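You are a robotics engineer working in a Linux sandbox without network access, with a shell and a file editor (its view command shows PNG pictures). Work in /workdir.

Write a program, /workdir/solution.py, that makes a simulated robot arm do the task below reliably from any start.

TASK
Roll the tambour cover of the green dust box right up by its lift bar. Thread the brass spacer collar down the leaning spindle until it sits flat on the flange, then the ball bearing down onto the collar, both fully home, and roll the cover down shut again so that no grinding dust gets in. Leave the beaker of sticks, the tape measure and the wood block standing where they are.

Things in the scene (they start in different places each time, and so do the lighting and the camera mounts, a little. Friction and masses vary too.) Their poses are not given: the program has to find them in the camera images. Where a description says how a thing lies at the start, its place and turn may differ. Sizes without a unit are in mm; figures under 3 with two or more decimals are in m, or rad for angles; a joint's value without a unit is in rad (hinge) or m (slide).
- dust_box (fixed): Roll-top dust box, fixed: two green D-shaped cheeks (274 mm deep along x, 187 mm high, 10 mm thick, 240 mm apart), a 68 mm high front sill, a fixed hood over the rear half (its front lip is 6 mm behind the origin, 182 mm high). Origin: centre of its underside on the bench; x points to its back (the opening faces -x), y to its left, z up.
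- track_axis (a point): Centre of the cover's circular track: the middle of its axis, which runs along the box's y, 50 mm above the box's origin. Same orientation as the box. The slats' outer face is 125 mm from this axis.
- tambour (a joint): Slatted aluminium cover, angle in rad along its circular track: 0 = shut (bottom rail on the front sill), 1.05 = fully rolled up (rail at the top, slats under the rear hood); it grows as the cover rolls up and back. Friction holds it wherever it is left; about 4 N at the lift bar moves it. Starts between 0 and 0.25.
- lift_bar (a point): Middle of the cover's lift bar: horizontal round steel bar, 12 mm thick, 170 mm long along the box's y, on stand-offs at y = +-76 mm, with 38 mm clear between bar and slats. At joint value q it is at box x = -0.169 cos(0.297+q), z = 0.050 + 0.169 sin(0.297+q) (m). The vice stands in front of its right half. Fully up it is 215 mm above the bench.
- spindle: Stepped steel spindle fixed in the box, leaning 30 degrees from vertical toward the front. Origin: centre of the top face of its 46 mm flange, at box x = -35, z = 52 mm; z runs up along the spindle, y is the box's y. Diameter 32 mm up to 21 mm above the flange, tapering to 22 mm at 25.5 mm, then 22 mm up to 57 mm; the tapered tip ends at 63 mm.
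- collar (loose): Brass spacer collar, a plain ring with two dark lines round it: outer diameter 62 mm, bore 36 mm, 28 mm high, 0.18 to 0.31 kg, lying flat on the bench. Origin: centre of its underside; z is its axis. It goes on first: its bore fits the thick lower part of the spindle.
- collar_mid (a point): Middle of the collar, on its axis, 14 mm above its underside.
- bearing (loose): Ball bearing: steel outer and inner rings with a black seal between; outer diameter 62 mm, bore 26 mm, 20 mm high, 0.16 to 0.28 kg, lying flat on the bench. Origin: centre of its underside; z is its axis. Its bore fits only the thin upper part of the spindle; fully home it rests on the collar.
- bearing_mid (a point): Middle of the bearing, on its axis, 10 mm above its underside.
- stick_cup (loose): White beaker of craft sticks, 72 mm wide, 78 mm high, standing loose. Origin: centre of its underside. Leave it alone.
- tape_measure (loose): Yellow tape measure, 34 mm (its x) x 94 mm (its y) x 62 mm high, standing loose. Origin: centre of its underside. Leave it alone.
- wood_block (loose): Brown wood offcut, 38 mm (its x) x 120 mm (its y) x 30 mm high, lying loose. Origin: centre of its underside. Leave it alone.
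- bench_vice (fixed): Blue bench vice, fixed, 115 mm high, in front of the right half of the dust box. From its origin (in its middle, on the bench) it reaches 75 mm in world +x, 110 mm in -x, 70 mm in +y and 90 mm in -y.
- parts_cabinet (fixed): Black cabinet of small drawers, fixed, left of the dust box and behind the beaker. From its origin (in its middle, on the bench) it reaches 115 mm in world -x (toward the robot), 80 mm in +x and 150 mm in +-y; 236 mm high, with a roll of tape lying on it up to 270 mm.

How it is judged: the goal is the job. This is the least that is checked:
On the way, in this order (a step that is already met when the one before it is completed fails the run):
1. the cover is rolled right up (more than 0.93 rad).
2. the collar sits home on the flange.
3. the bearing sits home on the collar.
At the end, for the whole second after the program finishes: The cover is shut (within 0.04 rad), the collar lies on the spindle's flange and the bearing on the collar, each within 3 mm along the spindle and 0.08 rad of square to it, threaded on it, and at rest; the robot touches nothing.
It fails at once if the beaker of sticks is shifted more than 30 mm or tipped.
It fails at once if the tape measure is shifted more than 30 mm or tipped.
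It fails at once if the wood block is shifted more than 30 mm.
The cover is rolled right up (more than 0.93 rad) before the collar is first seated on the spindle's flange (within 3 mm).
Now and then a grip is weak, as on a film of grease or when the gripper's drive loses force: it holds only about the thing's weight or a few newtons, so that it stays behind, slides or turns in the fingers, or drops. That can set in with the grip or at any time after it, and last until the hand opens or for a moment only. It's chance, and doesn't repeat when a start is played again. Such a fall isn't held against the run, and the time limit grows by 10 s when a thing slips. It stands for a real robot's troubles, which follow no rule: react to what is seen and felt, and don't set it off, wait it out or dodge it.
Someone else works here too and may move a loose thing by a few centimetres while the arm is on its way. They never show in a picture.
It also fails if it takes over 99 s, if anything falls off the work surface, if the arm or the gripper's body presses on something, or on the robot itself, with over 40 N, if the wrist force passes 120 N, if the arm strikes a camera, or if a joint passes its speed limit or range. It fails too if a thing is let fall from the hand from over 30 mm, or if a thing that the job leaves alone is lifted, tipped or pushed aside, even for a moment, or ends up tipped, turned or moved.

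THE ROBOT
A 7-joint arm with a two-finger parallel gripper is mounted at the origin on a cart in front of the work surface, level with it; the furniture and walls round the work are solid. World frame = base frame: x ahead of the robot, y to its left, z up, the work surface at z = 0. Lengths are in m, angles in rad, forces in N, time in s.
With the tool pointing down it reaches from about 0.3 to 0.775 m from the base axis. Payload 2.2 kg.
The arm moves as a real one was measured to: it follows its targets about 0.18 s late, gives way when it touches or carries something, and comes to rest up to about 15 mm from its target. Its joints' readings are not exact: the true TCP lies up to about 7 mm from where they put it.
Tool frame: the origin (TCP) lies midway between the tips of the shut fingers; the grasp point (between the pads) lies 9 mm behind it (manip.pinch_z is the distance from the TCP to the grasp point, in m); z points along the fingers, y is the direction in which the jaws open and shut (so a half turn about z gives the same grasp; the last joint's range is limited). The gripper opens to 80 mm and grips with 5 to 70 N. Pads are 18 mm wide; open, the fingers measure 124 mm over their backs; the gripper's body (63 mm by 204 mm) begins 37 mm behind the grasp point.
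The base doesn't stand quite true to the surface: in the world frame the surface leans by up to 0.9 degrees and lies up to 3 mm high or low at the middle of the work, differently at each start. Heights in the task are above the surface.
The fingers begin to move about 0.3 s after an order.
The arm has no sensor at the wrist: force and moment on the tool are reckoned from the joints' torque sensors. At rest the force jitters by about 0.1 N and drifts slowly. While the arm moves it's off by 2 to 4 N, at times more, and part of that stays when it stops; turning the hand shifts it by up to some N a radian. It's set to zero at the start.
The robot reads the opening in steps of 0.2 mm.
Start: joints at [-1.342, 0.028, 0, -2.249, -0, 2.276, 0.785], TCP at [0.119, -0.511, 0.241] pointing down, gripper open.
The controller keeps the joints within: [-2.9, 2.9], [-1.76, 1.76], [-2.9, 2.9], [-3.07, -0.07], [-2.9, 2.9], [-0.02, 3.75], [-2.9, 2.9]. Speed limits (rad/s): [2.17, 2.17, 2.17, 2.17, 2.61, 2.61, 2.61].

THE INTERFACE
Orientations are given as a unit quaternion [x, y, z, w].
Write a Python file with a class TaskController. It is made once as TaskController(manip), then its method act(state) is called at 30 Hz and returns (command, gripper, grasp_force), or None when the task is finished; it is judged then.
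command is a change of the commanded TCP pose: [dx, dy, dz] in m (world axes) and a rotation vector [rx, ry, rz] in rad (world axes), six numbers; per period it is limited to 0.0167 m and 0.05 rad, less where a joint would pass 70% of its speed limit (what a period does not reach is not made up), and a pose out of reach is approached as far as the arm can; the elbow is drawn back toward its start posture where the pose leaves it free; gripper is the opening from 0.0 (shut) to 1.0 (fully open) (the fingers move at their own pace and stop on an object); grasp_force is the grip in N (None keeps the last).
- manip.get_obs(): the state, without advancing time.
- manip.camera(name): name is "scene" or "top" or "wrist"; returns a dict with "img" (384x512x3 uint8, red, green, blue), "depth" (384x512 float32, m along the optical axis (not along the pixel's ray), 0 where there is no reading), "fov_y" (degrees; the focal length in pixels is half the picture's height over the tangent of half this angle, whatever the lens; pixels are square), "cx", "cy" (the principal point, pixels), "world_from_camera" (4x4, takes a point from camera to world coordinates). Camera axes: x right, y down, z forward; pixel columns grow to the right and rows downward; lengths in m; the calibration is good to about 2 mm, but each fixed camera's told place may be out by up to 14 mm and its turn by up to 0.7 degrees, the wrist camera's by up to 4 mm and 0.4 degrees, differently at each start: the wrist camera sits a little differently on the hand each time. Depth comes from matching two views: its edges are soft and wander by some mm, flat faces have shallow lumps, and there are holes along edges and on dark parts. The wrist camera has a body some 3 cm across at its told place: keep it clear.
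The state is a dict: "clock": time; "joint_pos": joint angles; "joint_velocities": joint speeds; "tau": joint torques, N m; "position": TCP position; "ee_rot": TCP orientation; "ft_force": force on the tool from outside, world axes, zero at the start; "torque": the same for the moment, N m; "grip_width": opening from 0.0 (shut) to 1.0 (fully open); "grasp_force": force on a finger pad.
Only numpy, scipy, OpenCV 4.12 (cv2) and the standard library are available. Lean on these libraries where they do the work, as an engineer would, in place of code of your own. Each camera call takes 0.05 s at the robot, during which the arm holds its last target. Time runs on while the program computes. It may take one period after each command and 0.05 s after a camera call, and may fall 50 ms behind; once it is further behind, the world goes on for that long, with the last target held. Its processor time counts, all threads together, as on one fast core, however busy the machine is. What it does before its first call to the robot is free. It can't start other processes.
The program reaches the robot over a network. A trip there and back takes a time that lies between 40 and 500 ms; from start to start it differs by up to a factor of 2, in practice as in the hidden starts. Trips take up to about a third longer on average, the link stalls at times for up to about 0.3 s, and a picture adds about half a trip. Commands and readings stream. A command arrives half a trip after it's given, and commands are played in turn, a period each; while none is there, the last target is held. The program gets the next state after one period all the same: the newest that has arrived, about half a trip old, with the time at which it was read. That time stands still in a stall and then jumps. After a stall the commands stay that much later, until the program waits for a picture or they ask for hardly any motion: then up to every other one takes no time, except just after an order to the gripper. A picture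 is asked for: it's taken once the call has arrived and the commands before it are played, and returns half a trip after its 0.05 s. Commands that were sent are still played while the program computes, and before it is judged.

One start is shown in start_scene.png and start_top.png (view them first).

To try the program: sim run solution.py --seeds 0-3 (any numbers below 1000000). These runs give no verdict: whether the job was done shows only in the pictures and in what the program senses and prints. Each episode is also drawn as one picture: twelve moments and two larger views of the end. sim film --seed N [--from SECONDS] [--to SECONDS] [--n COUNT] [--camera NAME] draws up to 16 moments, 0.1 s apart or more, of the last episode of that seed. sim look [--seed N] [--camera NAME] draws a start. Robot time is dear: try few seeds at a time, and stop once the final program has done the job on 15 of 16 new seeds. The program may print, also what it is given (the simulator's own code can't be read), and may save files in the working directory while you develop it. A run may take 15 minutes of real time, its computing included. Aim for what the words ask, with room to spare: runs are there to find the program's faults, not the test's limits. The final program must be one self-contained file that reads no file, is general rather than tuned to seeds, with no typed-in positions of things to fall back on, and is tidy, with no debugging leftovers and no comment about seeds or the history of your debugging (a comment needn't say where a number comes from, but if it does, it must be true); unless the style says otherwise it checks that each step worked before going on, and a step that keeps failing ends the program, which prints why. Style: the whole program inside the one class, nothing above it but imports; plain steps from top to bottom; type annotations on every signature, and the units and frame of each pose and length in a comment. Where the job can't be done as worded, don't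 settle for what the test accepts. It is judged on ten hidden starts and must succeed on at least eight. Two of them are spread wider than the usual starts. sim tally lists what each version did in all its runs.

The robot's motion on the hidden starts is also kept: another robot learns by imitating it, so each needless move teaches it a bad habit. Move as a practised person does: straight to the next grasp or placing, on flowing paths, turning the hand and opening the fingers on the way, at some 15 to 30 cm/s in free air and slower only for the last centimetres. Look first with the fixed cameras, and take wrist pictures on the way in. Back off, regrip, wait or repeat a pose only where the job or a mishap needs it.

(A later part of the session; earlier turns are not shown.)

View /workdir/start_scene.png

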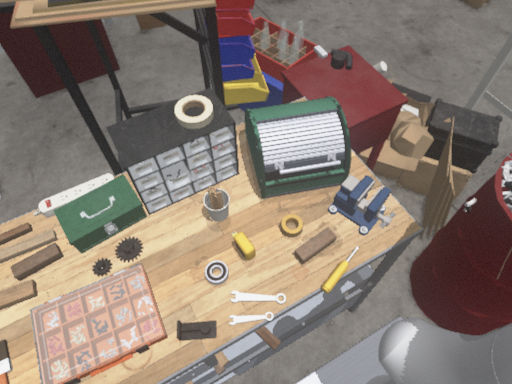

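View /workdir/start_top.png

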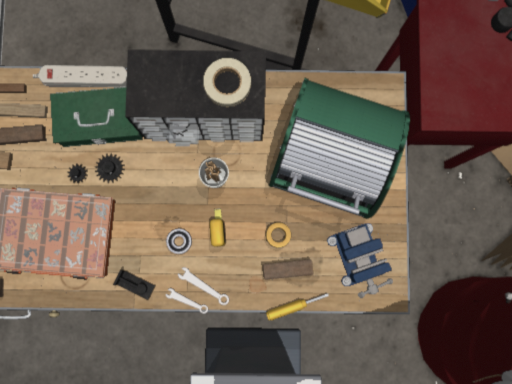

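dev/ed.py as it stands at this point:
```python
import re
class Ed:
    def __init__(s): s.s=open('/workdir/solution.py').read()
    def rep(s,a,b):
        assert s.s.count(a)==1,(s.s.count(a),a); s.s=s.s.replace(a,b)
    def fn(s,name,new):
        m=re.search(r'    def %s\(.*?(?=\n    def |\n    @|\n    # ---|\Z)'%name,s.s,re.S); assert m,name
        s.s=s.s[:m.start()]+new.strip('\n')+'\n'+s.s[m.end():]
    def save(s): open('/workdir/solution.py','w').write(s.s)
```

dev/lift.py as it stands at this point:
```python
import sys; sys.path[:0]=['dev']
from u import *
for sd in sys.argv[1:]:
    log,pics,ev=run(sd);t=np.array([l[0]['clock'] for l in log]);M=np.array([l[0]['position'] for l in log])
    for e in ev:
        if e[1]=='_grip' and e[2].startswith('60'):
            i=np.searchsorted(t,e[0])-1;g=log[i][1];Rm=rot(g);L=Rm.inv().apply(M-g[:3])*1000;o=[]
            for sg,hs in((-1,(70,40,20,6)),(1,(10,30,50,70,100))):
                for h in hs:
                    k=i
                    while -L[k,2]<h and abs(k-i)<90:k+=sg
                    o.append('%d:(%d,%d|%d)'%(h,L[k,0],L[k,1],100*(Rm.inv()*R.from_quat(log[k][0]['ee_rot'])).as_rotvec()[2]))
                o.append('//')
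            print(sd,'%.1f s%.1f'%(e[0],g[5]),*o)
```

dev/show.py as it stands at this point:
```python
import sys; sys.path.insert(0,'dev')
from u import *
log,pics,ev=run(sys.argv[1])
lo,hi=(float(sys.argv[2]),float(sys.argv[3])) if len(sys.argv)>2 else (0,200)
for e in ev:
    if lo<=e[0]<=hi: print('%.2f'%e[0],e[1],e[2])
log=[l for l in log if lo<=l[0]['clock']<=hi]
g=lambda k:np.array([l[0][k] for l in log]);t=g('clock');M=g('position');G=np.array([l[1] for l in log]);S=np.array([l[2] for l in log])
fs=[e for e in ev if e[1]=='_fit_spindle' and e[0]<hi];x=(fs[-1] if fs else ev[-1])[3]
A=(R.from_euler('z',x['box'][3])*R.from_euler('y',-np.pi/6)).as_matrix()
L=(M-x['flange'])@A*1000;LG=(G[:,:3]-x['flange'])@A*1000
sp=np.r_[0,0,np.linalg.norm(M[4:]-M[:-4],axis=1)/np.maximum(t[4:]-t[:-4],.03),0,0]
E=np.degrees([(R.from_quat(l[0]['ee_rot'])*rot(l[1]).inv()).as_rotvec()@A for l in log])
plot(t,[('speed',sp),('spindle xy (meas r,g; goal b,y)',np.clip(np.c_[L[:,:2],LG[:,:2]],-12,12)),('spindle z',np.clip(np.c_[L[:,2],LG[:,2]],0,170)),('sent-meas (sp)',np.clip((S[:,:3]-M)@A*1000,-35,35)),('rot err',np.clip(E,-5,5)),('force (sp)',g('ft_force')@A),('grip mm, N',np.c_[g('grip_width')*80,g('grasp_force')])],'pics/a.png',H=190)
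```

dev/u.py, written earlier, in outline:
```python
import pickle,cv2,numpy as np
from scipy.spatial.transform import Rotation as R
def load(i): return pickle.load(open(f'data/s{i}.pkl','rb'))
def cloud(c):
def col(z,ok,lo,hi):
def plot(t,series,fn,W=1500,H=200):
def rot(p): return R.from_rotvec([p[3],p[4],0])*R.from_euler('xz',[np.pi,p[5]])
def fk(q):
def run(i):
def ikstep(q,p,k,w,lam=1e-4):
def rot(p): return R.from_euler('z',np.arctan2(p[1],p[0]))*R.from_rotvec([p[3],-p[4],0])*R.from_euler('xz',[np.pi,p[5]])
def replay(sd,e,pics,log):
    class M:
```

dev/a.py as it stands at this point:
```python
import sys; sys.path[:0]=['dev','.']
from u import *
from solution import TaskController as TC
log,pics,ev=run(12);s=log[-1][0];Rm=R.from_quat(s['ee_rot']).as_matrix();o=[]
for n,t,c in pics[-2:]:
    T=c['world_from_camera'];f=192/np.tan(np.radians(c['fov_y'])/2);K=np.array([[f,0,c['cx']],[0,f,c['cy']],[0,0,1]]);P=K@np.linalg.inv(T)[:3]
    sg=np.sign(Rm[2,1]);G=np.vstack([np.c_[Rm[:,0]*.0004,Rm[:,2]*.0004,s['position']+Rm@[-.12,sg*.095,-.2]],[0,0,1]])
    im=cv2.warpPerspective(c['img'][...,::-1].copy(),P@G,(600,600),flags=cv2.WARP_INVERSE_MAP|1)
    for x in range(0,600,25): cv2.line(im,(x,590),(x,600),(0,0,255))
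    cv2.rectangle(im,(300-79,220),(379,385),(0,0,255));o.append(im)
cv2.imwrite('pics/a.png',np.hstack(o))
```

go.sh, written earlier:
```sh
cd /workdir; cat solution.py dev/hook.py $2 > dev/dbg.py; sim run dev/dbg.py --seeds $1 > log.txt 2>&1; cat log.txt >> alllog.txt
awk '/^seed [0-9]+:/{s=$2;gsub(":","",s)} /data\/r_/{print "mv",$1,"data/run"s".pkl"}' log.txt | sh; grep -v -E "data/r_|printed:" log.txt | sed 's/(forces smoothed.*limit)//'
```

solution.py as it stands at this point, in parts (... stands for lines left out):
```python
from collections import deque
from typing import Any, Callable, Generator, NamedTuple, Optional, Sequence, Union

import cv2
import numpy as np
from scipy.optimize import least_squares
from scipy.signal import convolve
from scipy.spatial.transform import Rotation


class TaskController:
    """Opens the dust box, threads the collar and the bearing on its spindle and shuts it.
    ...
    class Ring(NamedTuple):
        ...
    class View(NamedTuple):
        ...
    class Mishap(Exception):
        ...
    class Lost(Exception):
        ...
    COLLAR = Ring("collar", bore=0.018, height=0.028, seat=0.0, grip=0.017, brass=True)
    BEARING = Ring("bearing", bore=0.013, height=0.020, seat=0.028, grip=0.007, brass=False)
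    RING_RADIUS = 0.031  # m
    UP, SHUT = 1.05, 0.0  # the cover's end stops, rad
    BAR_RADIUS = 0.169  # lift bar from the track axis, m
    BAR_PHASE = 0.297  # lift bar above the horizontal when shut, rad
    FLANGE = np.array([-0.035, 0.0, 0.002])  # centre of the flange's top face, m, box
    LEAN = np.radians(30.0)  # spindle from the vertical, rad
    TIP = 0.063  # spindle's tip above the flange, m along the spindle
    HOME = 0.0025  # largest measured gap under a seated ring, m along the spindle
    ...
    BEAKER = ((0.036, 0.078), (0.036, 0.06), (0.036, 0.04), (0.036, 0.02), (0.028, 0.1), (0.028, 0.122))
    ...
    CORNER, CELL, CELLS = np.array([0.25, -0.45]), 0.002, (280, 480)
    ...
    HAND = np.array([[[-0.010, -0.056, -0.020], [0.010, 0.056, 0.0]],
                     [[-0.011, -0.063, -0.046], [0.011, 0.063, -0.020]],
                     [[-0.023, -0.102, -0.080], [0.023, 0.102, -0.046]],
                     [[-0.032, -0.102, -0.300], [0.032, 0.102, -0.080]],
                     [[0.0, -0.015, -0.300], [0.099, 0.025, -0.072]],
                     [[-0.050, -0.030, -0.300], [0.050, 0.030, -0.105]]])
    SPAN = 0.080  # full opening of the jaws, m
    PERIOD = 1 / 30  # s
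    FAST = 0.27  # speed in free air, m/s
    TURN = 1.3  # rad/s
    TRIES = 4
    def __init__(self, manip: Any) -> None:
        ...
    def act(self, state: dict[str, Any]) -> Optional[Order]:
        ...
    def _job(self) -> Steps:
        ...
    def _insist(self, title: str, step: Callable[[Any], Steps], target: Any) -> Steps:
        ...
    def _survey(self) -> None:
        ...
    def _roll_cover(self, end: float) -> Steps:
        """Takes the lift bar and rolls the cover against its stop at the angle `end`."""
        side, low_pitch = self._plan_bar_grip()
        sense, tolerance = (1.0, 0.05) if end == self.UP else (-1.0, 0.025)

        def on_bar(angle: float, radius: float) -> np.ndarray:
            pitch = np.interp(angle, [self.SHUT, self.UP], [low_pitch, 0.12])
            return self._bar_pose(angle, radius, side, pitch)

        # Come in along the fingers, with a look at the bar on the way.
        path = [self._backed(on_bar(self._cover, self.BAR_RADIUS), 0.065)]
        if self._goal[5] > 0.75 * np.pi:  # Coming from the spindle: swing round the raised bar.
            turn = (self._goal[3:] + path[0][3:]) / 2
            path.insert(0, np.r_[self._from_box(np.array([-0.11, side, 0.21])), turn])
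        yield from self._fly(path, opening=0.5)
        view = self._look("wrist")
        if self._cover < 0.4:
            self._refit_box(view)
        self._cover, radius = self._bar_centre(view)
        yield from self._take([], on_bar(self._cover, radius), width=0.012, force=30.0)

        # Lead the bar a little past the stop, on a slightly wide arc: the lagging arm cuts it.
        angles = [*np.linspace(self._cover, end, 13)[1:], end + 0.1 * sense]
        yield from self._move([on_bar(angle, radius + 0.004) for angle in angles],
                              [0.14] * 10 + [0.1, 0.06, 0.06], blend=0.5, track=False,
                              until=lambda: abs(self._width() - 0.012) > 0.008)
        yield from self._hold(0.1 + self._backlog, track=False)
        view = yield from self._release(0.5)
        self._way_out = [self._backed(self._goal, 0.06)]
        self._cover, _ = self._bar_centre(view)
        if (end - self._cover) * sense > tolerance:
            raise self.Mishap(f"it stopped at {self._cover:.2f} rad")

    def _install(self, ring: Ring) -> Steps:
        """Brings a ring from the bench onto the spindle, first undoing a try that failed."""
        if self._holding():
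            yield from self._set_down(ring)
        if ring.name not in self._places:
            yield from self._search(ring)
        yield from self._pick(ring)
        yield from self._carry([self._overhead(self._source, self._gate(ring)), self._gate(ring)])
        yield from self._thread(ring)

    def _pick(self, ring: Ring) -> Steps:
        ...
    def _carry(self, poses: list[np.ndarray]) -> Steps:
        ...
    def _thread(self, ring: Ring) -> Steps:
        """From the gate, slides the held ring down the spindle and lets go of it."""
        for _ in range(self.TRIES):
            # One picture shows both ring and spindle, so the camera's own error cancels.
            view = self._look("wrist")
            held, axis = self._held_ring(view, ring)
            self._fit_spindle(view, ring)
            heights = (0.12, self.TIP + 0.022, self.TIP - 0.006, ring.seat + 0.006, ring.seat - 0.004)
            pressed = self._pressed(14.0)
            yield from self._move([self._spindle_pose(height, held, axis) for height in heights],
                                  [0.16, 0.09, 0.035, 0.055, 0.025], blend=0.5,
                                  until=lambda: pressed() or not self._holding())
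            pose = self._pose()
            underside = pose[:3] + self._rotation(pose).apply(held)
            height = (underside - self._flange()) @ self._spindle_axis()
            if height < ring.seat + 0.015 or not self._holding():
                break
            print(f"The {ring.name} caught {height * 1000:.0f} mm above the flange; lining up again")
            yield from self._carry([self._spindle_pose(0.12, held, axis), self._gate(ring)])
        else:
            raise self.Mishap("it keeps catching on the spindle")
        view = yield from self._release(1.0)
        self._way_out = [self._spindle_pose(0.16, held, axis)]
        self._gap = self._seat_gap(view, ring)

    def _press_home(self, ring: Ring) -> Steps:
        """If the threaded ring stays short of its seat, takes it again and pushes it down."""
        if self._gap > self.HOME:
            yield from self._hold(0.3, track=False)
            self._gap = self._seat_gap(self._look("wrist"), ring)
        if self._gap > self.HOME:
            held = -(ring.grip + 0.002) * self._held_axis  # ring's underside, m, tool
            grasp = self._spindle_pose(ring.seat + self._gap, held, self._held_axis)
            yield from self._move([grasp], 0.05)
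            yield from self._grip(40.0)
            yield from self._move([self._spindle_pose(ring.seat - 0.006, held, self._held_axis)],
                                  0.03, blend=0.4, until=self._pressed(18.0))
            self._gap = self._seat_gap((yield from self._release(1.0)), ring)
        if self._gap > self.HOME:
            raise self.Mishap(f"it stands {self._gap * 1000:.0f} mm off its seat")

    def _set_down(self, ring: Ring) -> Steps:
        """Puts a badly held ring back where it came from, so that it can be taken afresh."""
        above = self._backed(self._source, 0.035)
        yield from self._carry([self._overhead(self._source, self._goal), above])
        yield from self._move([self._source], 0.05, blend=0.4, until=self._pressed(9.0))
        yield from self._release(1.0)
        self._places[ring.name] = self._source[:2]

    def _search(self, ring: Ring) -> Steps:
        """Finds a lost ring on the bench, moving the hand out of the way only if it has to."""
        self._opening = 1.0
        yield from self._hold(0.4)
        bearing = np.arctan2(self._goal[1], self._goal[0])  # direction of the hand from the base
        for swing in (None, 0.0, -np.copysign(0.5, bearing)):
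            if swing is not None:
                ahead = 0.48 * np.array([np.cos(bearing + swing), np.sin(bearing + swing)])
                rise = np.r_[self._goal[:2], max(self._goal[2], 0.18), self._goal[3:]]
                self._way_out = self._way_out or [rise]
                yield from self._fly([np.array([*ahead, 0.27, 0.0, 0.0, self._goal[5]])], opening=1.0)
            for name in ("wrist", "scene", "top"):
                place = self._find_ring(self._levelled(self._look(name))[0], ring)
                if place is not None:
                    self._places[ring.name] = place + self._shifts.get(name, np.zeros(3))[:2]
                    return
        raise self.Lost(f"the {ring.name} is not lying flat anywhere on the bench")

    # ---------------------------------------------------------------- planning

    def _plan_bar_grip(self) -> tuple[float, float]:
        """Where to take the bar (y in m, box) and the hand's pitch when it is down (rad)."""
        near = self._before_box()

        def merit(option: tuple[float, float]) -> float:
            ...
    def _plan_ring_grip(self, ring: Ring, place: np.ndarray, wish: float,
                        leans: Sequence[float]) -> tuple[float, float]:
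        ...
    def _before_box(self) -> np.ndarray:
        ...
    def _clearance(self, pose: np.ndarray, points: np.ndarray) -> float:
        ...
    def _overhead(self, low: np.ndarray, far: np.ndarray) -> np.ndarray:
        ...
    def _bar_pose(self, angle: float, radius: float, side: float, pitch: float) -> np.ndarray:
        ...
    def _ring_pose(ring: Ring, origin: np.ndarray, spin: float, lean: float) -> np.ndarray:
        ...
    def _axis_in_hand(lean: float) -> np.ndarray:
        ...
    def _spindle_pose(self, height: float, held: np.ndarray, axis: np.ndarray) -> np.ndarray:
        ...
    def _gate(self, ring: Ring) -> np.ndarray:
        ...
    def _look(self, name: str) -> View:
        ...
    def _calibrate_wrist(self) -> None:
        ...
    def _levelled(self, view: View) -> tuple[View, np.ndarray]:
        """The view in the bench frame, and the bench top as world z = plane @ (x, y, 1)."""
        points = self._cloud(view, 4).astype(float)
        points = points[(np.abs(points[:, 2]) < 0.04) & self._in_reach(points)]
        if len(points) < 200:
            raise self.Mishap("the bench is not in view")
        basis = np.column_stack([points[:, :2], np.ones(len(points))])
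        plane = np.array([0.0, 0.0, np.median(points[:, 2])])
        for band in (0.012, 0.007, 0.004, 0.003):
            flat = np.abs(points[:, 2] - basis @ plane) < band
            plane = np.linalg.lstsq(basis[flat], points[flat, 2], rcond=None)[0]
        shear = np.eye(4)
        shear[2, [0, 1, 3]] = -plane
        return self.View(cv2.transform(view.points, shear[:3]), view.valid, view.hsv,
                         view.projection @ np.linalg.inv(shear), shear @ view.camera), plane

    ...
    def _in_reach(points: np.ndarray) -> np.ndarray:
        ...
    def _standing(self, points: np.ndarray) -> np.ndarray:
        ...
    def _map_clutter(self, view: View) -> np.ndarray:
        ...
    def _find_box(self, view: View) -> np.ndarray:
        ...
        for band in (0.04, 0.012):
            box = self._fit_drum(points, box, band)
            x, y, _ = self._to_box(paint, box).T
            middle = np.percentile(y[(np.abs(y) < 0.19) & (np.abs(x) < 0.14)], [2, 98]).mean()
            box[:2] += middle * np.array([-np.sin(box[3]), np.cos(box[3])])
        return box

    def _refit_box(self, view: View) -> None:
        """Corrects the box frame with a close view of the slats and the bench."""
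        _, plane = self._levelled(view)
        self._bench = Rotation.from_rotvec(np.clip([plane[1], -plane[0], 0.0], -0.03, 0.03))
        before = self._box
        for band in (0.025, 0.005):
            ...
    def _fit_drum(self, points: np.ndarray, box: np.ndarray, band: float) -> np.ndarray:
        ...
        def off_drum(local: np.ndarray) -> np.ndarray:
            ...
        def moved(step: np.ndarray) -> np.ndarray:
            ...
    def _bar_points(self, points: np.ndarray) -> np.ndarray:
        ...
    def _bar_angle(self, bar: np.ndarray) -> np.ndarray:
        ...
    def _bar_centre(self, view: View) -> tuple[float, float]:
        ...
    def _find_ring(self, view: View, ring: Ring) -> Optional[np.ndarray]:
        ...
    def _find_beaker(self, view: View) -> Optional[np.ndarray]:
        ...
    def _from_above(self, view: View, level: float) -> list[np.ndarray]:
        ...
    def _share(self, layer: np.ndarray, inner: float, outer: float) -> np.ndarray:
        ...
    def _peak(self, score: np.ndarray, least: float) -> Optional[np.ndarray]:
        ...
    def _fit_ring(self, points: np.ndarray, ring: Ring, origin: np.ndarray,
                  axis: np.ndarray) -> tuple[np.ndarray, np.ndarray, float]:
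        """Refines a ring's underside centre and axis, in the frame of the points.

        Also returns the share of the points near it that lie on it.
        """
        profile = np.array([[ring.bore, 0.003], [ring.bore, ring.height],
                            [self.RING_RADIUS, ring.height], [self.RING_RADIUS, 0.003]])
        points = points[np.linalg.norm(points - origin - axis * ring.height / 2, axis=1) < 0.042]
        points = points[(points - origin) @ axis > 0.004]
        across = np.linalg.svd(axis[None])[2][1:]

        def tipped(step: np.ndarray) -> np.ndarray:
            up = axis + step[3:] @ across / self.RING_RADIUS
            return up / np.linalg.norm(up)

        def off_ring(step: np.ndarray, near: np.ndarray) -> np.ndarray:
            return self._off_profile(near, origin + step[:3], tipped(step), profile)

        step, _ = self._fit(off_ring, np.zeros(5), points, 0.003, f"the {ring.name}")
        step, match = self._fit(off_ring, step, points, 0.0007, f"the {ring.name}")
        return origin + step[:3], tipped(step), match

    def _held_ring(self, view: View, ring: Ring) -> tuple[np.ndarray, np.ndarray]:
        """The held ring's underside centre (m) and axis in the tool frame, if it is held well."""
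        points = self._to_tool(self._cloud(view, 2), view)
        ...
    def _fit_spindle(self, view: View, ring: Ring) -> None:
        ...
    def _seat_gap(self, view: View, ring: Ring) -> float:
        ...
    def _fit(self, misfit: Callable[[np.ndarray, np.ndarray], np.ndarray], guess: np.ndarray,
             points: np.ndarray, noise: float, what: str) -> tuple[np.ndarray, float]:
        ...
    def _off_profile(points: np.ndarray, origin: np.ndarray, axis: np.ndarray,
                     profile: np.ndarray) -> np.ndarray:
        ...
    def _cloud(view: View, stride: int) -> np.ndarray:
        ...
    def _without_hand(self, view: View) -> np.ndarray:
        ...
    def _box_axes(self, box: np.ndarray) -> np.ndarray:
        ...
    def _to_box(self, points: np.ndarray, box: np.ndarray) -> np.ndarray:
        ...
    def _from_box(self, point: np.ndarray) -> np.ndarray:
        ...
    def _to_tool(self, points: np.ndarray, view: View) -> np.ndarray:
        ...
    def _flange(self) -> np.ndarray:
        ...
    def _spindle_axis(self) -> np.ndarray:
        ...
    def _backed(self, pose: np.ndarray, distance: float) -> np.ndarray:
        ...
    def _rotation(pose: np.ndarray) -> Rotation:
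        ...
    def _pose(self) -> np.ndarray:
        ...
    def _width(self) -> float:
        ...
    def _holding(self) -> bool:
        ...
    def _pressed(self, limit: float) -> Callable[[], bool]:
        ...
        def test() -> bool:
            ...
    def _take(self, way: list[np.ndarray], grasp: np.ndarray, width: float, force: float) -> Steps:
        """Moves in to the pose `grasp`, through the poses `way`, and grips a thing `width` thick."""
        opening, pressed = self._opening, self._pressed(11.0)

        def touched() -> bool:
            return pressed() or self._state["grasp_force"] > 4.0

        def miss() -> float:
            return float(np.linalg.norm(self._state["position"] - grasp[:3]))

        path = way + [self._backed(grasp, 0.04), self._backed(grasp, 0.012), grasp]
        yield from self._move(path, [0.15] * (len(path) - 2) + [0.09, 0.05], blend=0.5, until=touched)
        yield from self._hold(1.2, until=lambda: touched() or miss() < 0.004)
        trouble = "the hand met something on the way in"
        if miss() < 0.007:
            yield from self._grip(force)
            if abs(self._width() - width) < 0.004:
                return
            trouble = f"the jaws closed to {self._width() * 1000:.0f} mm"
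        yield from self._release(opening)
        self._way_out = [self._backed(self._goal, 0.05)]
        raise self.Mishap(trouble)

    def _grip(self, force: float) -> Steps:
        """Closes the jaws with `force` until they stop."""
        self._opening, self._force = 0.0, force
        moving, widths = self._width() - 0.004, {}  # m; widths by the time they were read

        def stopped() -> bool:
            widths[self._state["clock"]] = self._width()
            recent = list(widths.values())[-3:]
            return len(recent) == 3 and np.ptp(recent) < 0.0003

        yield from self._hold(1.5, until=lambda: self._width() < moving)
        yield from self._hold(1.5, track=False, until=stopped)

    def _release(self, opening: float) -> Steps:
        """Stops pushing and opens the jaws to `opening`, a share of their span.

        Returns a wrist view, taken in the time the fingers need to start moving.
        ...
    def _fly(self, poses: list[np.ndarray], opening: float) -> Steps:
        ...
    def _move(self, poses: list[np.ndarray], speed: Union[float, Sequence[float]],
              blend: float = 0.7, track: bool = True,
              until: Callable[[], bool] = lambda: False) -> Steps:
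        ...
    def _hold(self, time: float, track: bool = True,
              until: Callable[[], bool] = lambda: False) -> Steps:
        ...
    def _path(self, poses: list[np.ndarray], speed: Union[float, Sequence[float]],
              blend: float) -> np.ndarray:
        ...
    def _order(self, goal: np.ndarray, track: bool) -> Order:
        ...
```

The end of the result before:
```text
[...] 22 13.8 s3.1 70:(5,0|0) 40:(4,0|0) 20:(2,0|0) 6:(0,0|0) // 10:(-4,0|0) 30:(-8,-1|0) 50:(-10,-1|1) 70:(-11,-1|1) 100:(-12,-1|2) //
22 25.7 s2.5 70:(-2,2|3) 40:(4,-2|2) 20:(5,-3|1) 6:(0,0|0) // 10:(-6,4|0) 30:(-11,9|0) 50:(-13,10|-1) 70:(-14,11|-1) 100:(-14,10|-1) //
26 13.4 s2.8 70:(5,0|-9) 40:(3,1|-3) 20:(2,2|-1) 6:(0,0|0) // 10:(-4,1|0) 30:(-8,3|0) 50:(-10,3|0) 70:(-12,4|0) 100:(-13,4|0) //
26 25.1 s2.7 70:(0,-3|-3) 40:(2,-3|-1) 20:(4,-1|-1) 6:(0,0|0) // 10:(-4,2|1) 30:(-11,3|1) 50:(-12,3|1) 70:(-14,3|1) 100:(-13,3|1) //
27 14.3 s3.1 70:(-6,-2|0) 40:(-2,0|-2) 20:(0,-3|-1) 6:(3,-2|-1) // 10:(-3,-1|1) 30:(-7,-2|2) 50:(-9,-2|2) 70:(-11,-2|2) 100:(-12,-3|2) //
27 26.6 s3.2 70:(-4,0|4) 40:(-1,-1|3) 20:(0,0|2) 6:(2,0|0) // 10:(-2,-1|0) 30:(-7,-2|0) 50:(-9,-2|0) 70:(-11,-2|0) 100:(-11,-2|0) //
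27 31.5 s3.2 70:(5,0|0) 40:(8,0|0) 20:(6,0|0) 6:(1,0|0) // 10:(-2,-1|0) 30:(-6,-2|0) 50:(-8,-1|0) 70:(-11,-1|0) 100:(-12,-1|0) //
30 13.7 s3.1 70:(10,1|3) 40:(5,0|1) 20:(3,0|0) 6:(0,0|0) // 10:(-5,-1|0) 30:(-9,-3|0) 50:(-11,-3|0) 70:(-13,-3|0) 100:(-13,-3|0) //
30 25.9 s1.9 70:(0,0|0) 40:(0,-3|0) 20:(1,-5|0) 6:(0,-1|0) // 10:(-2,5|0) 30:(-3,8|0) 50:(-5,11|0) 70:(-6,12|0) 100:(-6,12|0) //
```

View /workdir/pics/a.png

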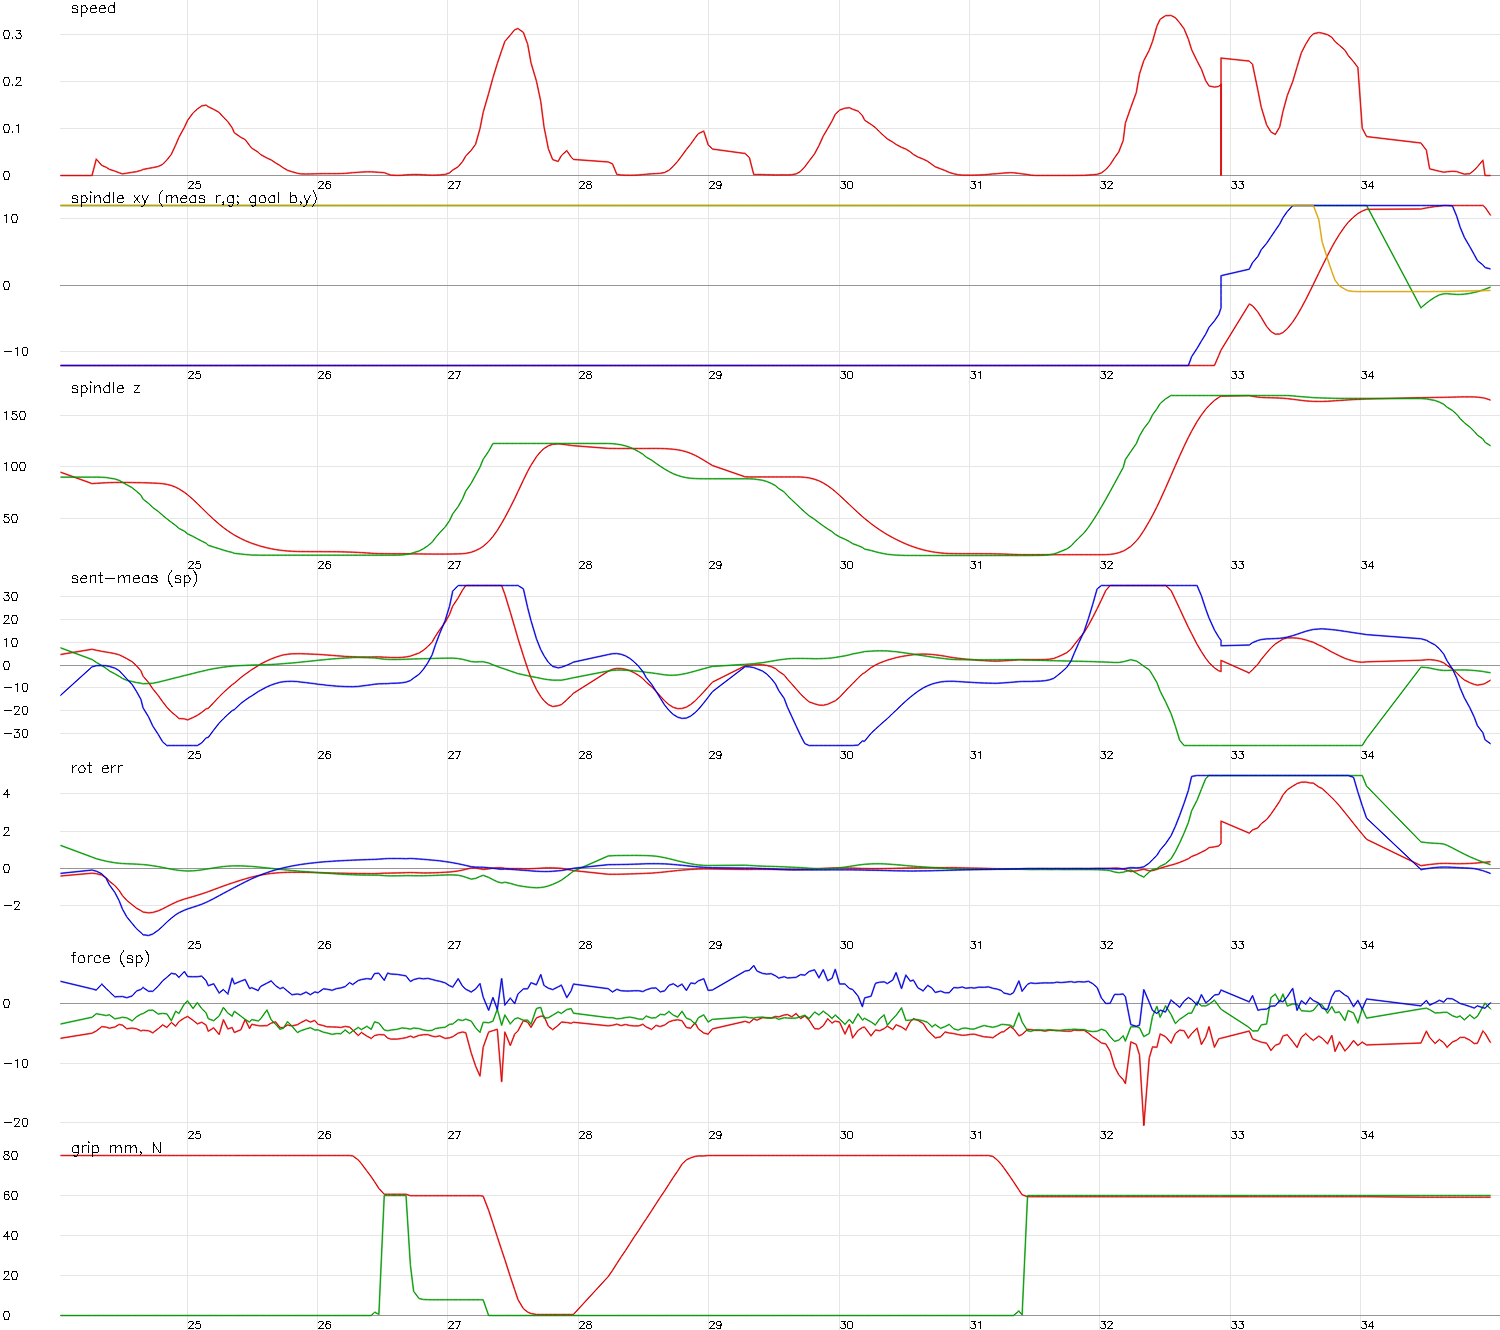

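```bash
cd /workdir; cat > dev/e6.py <<'E'
from ed import Ed
e=Ed()
e.rep("""        yield from self._carry([self._overhead(self._source, self._gate(ring)), self._gate(ring)])
""","""        yield from self._carry(ring)
""")
e.fn('_carry','''
    def _carry(self, ring: Ring) -> Steps:
        """Lifts the gripped ring and takes it to the gate, stopping if the grip fails."""

        def failing() -> bool:
            return not self._holding() or self._state["grasp_force"] < self._force / 3

        gate = self._gate(ring)
        lift = np.array([self._backed(self._source, 0.04), self._overhead(self._source, gate)])
        # The joints' friction makes the arm rise outward, so it is led inward by as much.
        lift[:, :2] -= 0.011 * self._source[:2] / np.linalg.norm(self._source[:2])
        yield from self._move([*lift, gate], self.FAST, until=failing)
        if failing():
            raise self.Mishap("the grip went weak" if self._holding() else "it slipped out")
''')
e.rep("""            yield from self._carry([self._spindle_pose(0.12, held, axis), self._gate(ring)])
""","""            yield from self._move([self._spindle_pose(0.12, held, axis), self._gate(ring)], 0.15)
""")
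e.fn('_set_down','''
    def _set_down(self, ring: Ring) -> Steps:
        """Puts a badly held ring back where it came from, so that it can be taken afresh."""
        above = self._backed(self._source, 0.035)
        if self._goal[2] > above[2]:
            yield from self._move([self._overhead(above, self._goal), above], 0.2,
                                  until=lambda: not self._holding())
        if self._holding():
            yield from self._move([self._source], 0.05, blend=0.4, until=self._pressed(9.0))
            yield from self._hold(0.2)
            yield from self._release(1.0)
            self._places[ring.name] = self._source[:2].copy()
''')
e.fn('_search','''
    def _search(self, ring: Ring) -> Steps:
        """Finds a lost ring on the bench, moving the arm out of the way only if it has to."""
        self._opening = 1.0
        yield from self._hold(0.4)
        azimuth = np.arctan2(self._goal[1], self._goal[0])
        for lookout in (None, azimuth, azimuth - np.copysign(0.5, azimuth)):
            if lookout is not None:
                rise = np.r_[self._goal[:2], max(self._goal[2], 0.18), self._goal[3:]]
                self._way_out = self._way_out or [rise]
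                high = [0.48 * np.cos(lookout), 0.48 * np.sin(lookout), 0.27]  # m, world
                yield from self._fly([np.array([*high, 0.0, 0.0, self._goal[5]])], opening=1.0)
            for name in ("wrist", "scene", "top"):
                place = self._find_ring(self._levelled(self._look(name))[0], ring)
                if place is not None:
                    self._places[ring.name] = place + self._shifts.get(name, np.zeros(3))[:2]
                    return
        raise self.Lost(f"the {ring.name} is not to be seen lying flat on the bench")
''')
e.rep("""        if len(points) < 200:
            raise self.Mishap("the bench is not in view")
""","""        if len(points) < 200:  # Too little of the bench shows: take it to be level.
            return view, np.zeros(3)
""")
e.rep("miss() < 0.004)","miss() < 0.0055)")
e.rep("""        yield from self._hold(1.5, until=lambda: self._width() < moving)
""","""        yield from self._hold(1.5, until=lambda: self._width() < moving)
""")
e.rep("self._width() - 0.004, {}","self._width() - 0.01, {}")
e.save()
E
cd dev; python3 e6.py; cd ..
cat > dev/fault.py <<'E'
_K = TaskController
class TaskController(_K):
    n = {}
    def once(s, k):
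        s.n[k] = s.n.get(k, 0) + 1; return s.n[k] == 1
    def _fit_spindle(s, v, r):
        s._spindle_shift -= s.n.pop('off', 0)
        super()._fit_spindle(v, r)
        if s.once('sp' + r.name):
            s.n['off'] = np.array([0, .005 if r.brass else .009, 0]); s._spindle_shift += s.n['off']
    def _seat_gap(s, v, r):
        g = super()._seat_gap(v, r)
        return .004 if not r.brass and (s.once('g1') or s.once('g2')) else g
    def _fit_ring(s, p, r, o, a):
        o2, a2, m = super()._fit_ring(p, r, o, a)
        if r.brass and s.once('pick'): o2 = o2 + [0, .017, 0]
        return o2, a2, m
    def _install(s, r):
        if not r.brass and s.once('lose'): s._places.pop(r.name)
        yield from super()._install(r)
E
bash dev/go.sh 6 "dev/fault.py dev/after.py"; python3 dev/sum.py 6; python3 dev/lift.py 6; python3 dev/show.py 6 10 60 | cut -c1-170
```

View /workdir/pics/a.png

```text
seed 6: ran (58.95 s, 0.06 s of it while the program computed)
  peaks : {'wrist_N': 16.9, 'joint_speed': 0.63}
    At 16.6 s, threading the collar: it has shifted in the fingers
    Done: the collar and the bearing are home and the cover is shut.
seed 6 drawn, picture: /workdir/pics/film_49_6.png
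1 run
== seed 6 T 57.4 box [ 0.7122 -0.1766  0.0561 -0.2237] skew 0.02 q5 0.15 q7 -2.45
  bar (0.2470, 0.1692) (1.0527, 0.1672) (1.0535, 0.1678) (0.0002, 0.1701) gap -0.0007 -0.0020 -0.0023 -0.0022 spin (3.1416, 0.0000) (1.9199, 0.0000) (1.9199, 0.0000) (2.0071, 0.0000)
  held ([0.0014 0.0001 0.0178], [ 0.0032  0.0005 -1.    ]) ([0.0031 0.0002 0.01  ], [-0.0012 -0.0096 -1.    ]) 
  sp [-0.0004 -0.0047  0.0009] [-0.001  -0.0046  0.0007] miss [-0.3  0.1] miss [ 2.9 -3.1]
  clear 13.4s:12 21.0s:11 23.8s:14 30.4s:7 36.8s:5 37.9s:3 42.3s:7 44.4s:8 45.5s:8 46.5s:8
6 14.2 s1.9 70:(-1,-2|-8) 40:(-1,-2|-4) 20:(-1,-2|-4) 6:(-1,-1|-3) // 10:(-1,4|0) 30:(-2,6|0) 50:(-2,6|0) 70:(-2,7|0) 100:(-2,6|0) //
6 25.0 s1.9 70:(10,-3|0) 40:(8,-7|0) 20:(7,-7|0) 6:(0,0|0) // 10:(-1,2|0) 30:(-3,6|0) 50:(-3,7|0) 70:(-4,8|0) 100:(-6,6|-1) //
6 37.1 s2.0 70:(1,0|0) 40:(1,-3|0) 20:(2,-4|0) 6:(0,0|0) // 10:(-2,3|0) 30:(-4,5|0) 50:(-5,5|0) 70:(-6,5|0) 100:(-6,3|0) //
10.78 _find_ring _ collar -> [0.45  0.016] 
10.78 _fit_ring _ collar [0.45  0.016 0.   ] [0. 0. 1.] -> ([ 0.4536  0.0155 -0.0002], [-0.002   0.0002  1.    ], 0.9461) 
10.78 _plan_ring_grip collar [0.4536 0.0325] 3.1416 (0.0000, 0.0000, 0.1000, 0.2000, -0.0800) -> (1.9199, 0.0000) 
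14.21 _grip 60.0000 -> None 
14.21 _take _ [ 0.4536  0.0325  0.0236 -0.      0.      1.9199] -> None 
14.21 _pick collar -> None 
16.61 _carry collar -> None 
16.61 _fit_ring _ collar [ 0.    -0.     0.017] [-0.  0. -1.] -> ([0.0018 0.0011 0.0182], [-0.0436 -0.0075 -0.999 ], 0.5892) 
21.56 _release 1.0000 -> _ 
21.56 _set_down collar -> None 
21.56 _plan_ring_grip collar [0.4536 0.0325] 3.1416 (0.0000, 0.1000, 0.2000, -0.0800) -> (1.9199, 0.0000) 
22.50 _find_ring _ collar -> [0.458 0.024] 
22.50 _fit_ring _ collar [0.458 0.024 0.   ] [0. 0. 1.] -> ([ 0.4593  0.0202 -0.0001], [-0.005   0.0001  1.    ], 0.9513) 
25.03 _grip 60.0000 -> None 
25.03 _take _ [ 0.4593  0.0202  0.0235 -0.      0.      1.9199] -> None 
25.03 _pick collar -> None 
27.38 _carry collar -> None 
27.38 _fit_ring _ collar [ 0.    -0.     0.017] [-0.  0. -1.] -> ([0.0014 0.0001 0.0178], [ 0.0032  0.0005 -1.    ], 0.9877) 
27.38 _held_ring _ collar -> ([0.0014 0.0001 0.0178], [ 0.0032  0.0005 -1.    ]) 
27.38 _fit_spindle _ collar -> None [-0.0004 -0.0047  0.0009]
31.43 _release 1.0000 -> _ 
31.43 _seat_gap _ collar -> -0.0007 
31.43 _thread collar -> None 
31.43 _install collar -> None 
31.43 _press_home collar -> None 
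31.82 _find_ring _ bearing -> None 
31.82 _find_ring _ bearing -> [0.528 0.154] 
31.82 _search bearing -> None 
31.82 _plan_ring_grip bearing [0.523  0.1483] 3.1416 (0.0000, 0.1000, 0.2000, -0.0800) -> (2.0071, 0.0000) 
34.89 _find_ring _ bearing -> [0.526 0.146] 
34.89 _fit_ring _ bearing [0.526 0.146 0.   ] [0. 0. 1.] -> ([ 0.5273  0.1426 -0.0006], [ 0.0003 -0.006   1.    ], 0.9287) 
37.14 _grip 60.0000 -> None 
37.14 _take _ [ 0.5273  0.1426  0.0135 -0.      0.      2.0071] -> None 
37.14 _pick bearing -> None 
39.70 _carry bearing -> None 
39.70 _fit_ring _ bearing [ 0.    -0.     0.007] [-0.  0. -1.] -> ([0.0031 0.0002 0.01  ], [-0.0012 -0.0096 -1.    ], 0.9765) 
39.70 _held_ring _ bearing -> ([0.0031 0.0002 0.01  ], [-0.0012 -0.0096 -1.    ]) 
39.70 _fit_spindle _ bearing -> None [-0.001  -0.0046  0.0007]
43.17 _release 1.0000 -> _ 
43.17 _seat_gap _ bearing -> -0.0020 
43.17 _thread bearing -> None 
43.17 _install bearing -> None 
43.48 _seat_gap _ bearing -> -0.0023 
45.35 _grip 40.0000 -> None 
46.58 _release 1.0000 -> _ 
46.58 _seat_gap _ bearing -> -0.0022 
46.58 _press_home bearing -> None 
46.58 _plan_bar_grip  -> (0.0000, 0.4500) 
49.02 _bar_centre _ -> (1.0535, 0.1678) 
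51.19 _grip 30.0000 -> None 
51.19 _take _ [ 0.678  -0.1671  0.2089  0.      0.12    1.5887] -> None 
54.04 _release 0.5000 -> _ 
54.04 _bar_centre _ -> (0.0002, 0.1701) 
54.04 _roll_cover 0.0000 -> None 
55.14 END  ->
```

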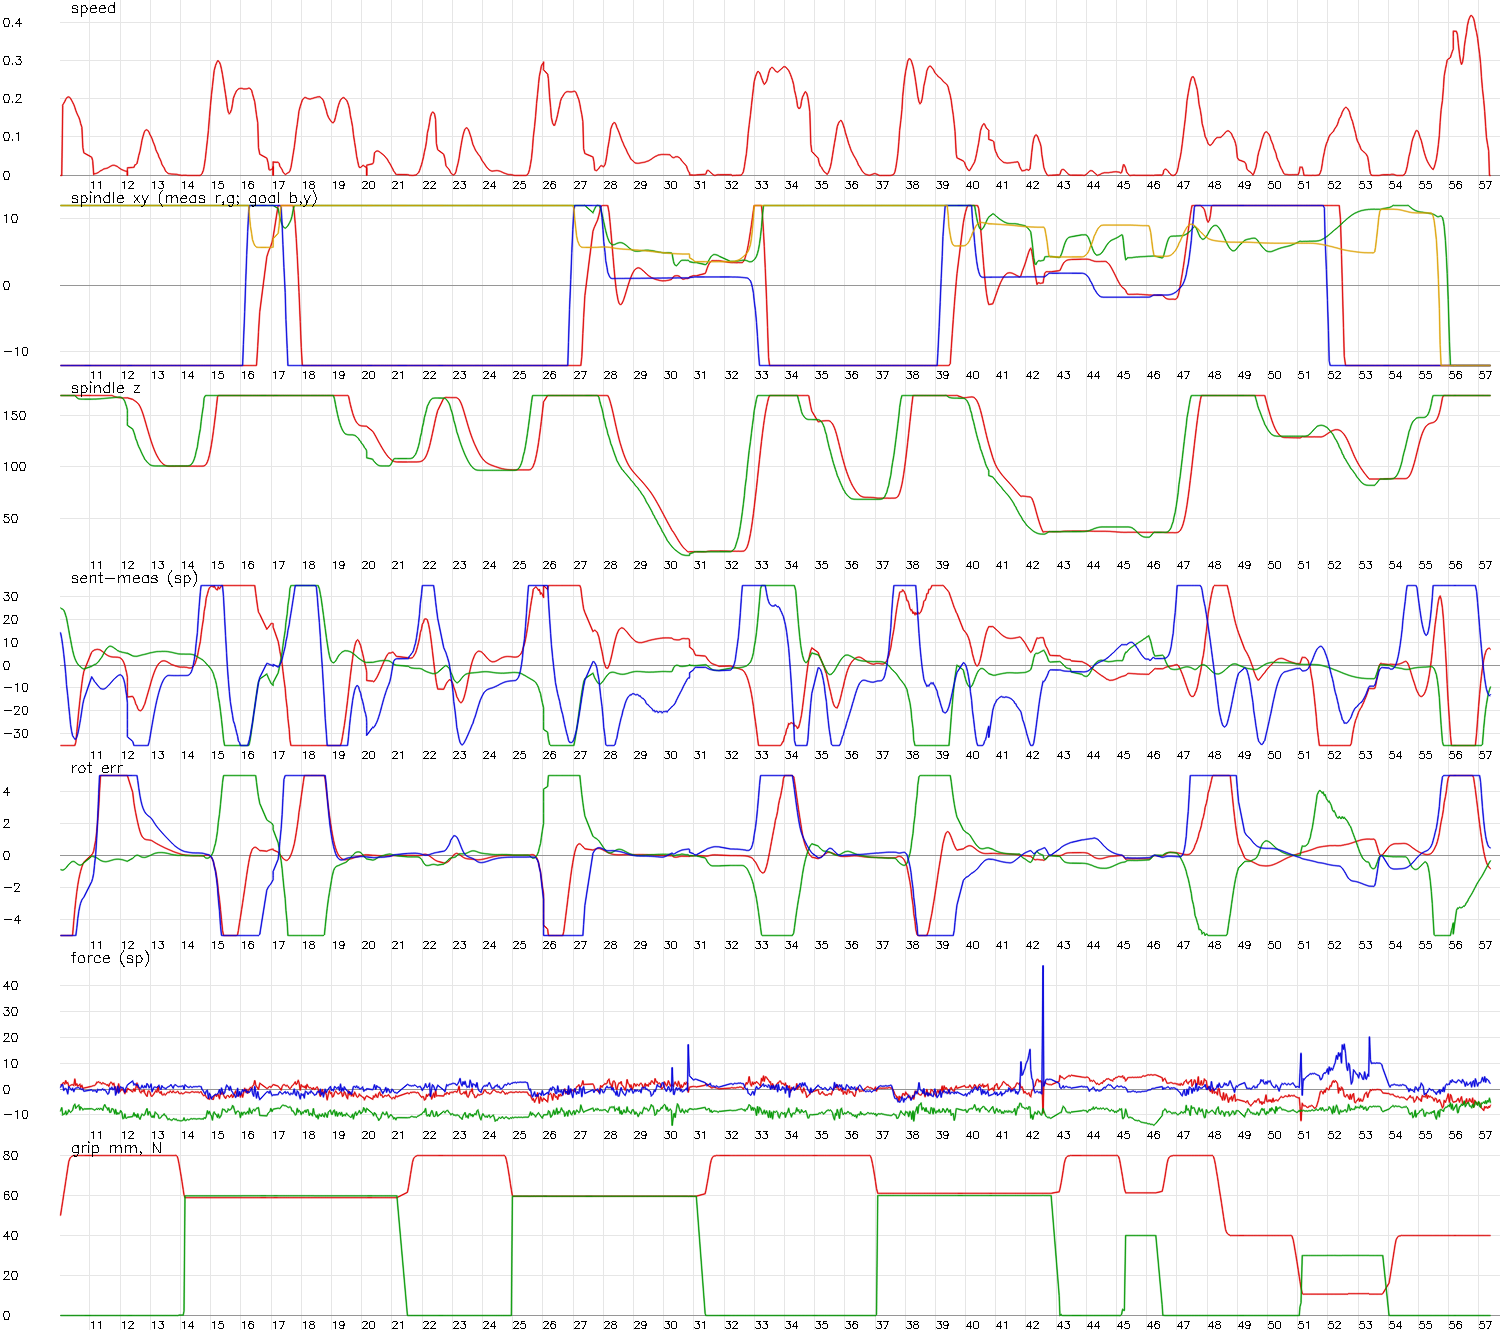

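```bash
cd /workdir; cat > dev/a.py <<'E'
import sys,time; sys.path[:0]=['dev','.']
from u import *
import solution
ls=solution.least_squares
def L(*a,**k):
    r=ls(*a,**k);print('      nfev',r.nfev,r.status,r.x*1000,'%.2e'%r.cost);return r
solution.least_squares=L
log,pics,ev=run(6);e=[e for e in ev if e[1]=='_fit_ring'][1]
c,v,shot=replay(6,e,pics,log);c._held_axis=np.array([0,0,-1.]);p=c._to_tool(c._cloud(v,2),v);p=p[abs(p[:,1])<.028];o,a,m=c._fit_ring(p,c.COLLAR,np.array([0,0,.017]),c._held_axis);print(o,a,m)
r=c.COLLAR;prof=np.array([[r.bore,.003],[r.bore,r.height],[.031,r.height],[.031,.003]]);P=c._to_tool(v.points,v).reshape(-1,3);d=c._off_profile(P,o,a,prof).reshape(384,512)
cv2.imwrite('pics/a.png',np.hstack([shot['img'][...,::-1],col(shot['depth'],v.valid,.07,.16),col(d,v.valid,0,.005)]))
E
python3 dev/a.py
```

View /workdir/pics/a.png

```text
      nfev 5 2 [ 1.9714  0.8106  1.0308 -0.2427 -1.919 ] 1.51e-03
      nfev 3 2 [-0.1441  0.2462  0.1675  0.0107  0.566 ] 5.92e-04
[0.0018 0.0011 0.0182] [-0.0436 -0.0075 -0.999 ] 0.5891891891891892
```

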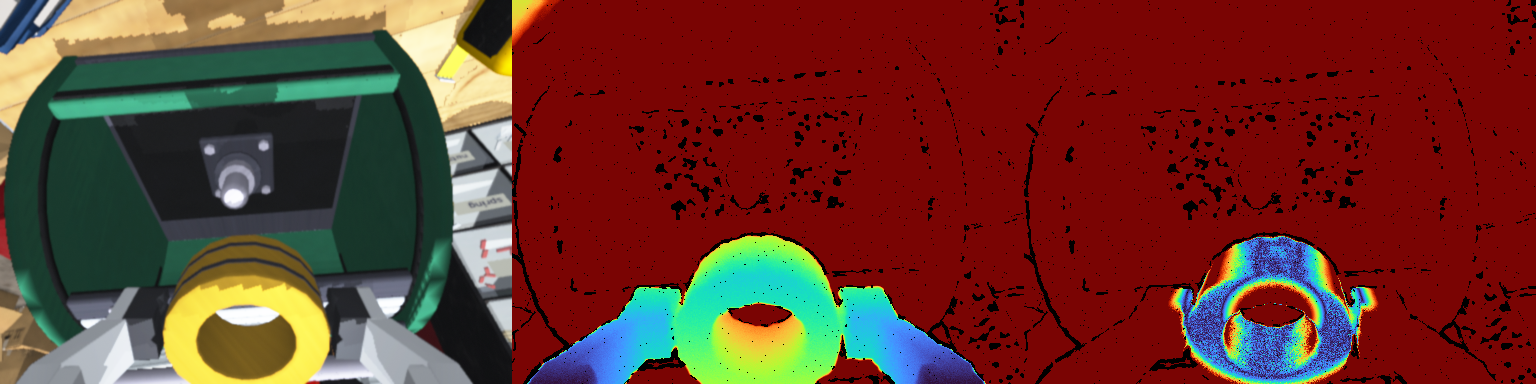

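```bash
cd /workdir; cat > dev/e7.py <<'E'
from ed import Ed
e=Ed()
e.rep("import least_squares","import brute, least_squares")
e.rep("""        step, _ = self._fit(off_ring, np.zeros(5), points, 0.003, f"the {ring.name}")
""","""        def rough(shift: np.ndarray) -> float:
            misfit = off_ring(np.r_[shift @ across, 0, 0], points[::len(points) // 150 + 1])
            return np.minimum(misfit, 0.008).sum()

        # A coarse search first keeps the outer wall from being taken for the bore.
        shift = brute(rough, [(-0.012, 0.012)] * 2, Ns=9, finish=None)
        step, _ = self._fit(off_ring, np.r_[shift @ across, 0, 0], points, 0.003, f"the {ring.name}")
""")
e.rep("ring.seat - 0.006, held, self._held_axis)],\n                                  0.03, blend=0.4, until=self._pressed(18.0))","ring.seat - 0.015, held, self._held_axis)],\n                                  0.025, blend=0.4, until=self._pressed(18.0))\n            yield from self._hold(0.2)")
e.rep("lift[:, :2] -= 0.011 *","lift[:, :2] -= 0.014 *")
e.save()
E
cd dev; python3 e7.py; cd ..
cat > dev/a.py <<'E'
import sys,time; sys.path[:0]=['dev','.']
from u import *
rng=np.random.default_rng(0)
for sd in (2,3,4,5,6,11,22,26,27,30):
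    log,pics,ev=run(sd);o=[]
    for e in ev:
        if e[1] not in('_fit_ring','_fit_spindle','_refit_box'): continue
        c,v,shot=replay(sd,e,pics,log);r=c.COLLAR if 'collar' in e[2] else c.BEARING;res=[]
        if e[1]=='_fit_ring':
            g=np.array(e[2].split('-> ([')[1].split(']')[0].split(),float);held=abs(g[0])<.1
            if held: p=c._to_tool(c._cloud(v,2),v);p=p[abs(p[:,1])<.028]
            else: p=c._without_hand(c._levelled(v)[0])
            ax=np.array([0,0,-1. if held else 1]);g=c._fit_ring(p,r,g,ax)[0]
            for k in range(10): res.append(np.linalg.norm(c._fit_ring(p,r,g+rng.uniform(-1,1,3)*([.011,.002,.005] if held else [.008,.008,.001]),ax)[0]-g))
            o.append('%s%.1f'%('ph'[int(held)],max(res)*1000))
        elif e[1]=='_refit_box':
            b=c._box.copy()
            for k in range(10):
                c._box=b+rng.uniform(-1,1,4)*[.025,.02,.012,.04];c._refit_box(v);res.append(np.linalg.norm(c._to_box(c._box[:3],b)[[0,2]]))
            o.append('box%.1f'%(max(res)*1000))
        else:
            c._spindle_shift-=[0,(.005 if r.brass else .009)*0,0];s=c._spindle_shift.copy()
            for k in range(16):
                c._spindle_shift=s+rng.uniform(-1,1,3)*([.008,.03,.006] if r.brass else .004)
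                try: c._fit_spindle(v,r);res.append(np.linalg.norm(c._spindle_shift-s))
                except c.Mishap: res.append(.099)
            o.append('S%.1f'%(max(res)*1000))
    print(sd,*o)
E
python3 dev/a.py
```

```text
2 box0.7 p0.2 h0.1 S0.2 p0.3 h0.3 S0.3
3 box0.4 p0.4 h0.2 S0.2 p0.4 h0.3 S0.3
4 box1.0 p0.2 h0.2 S99.0 p0.3 h0.2 S0.4 box0.8
5 box0.5 p0.2 h0.1 S0.2 p0.5 h0.2 S0.4 box0.6
6 box0.4 p0.2 h0.2 p0.4 h0.2 S0.2 p0.3 h0.2 S0.4
11 box0.4 p0.2 h0.1 S0.1 p0.3 h0.2 S0.4
22 box0.8 p0.2 h0.2 S0.2 p0.2 h0.2 S0.3
26 box0.8 p0.1 h0.1 S0.1 p0.3 h0.1 S0.3
27 box1.2 p0.2 h0.1 S0.1 p0.3 p0.3 h0.3 S0.5
30 box0.6 p0.3 h0.2 S0.1 p0.3 h0.2 S0.4
```

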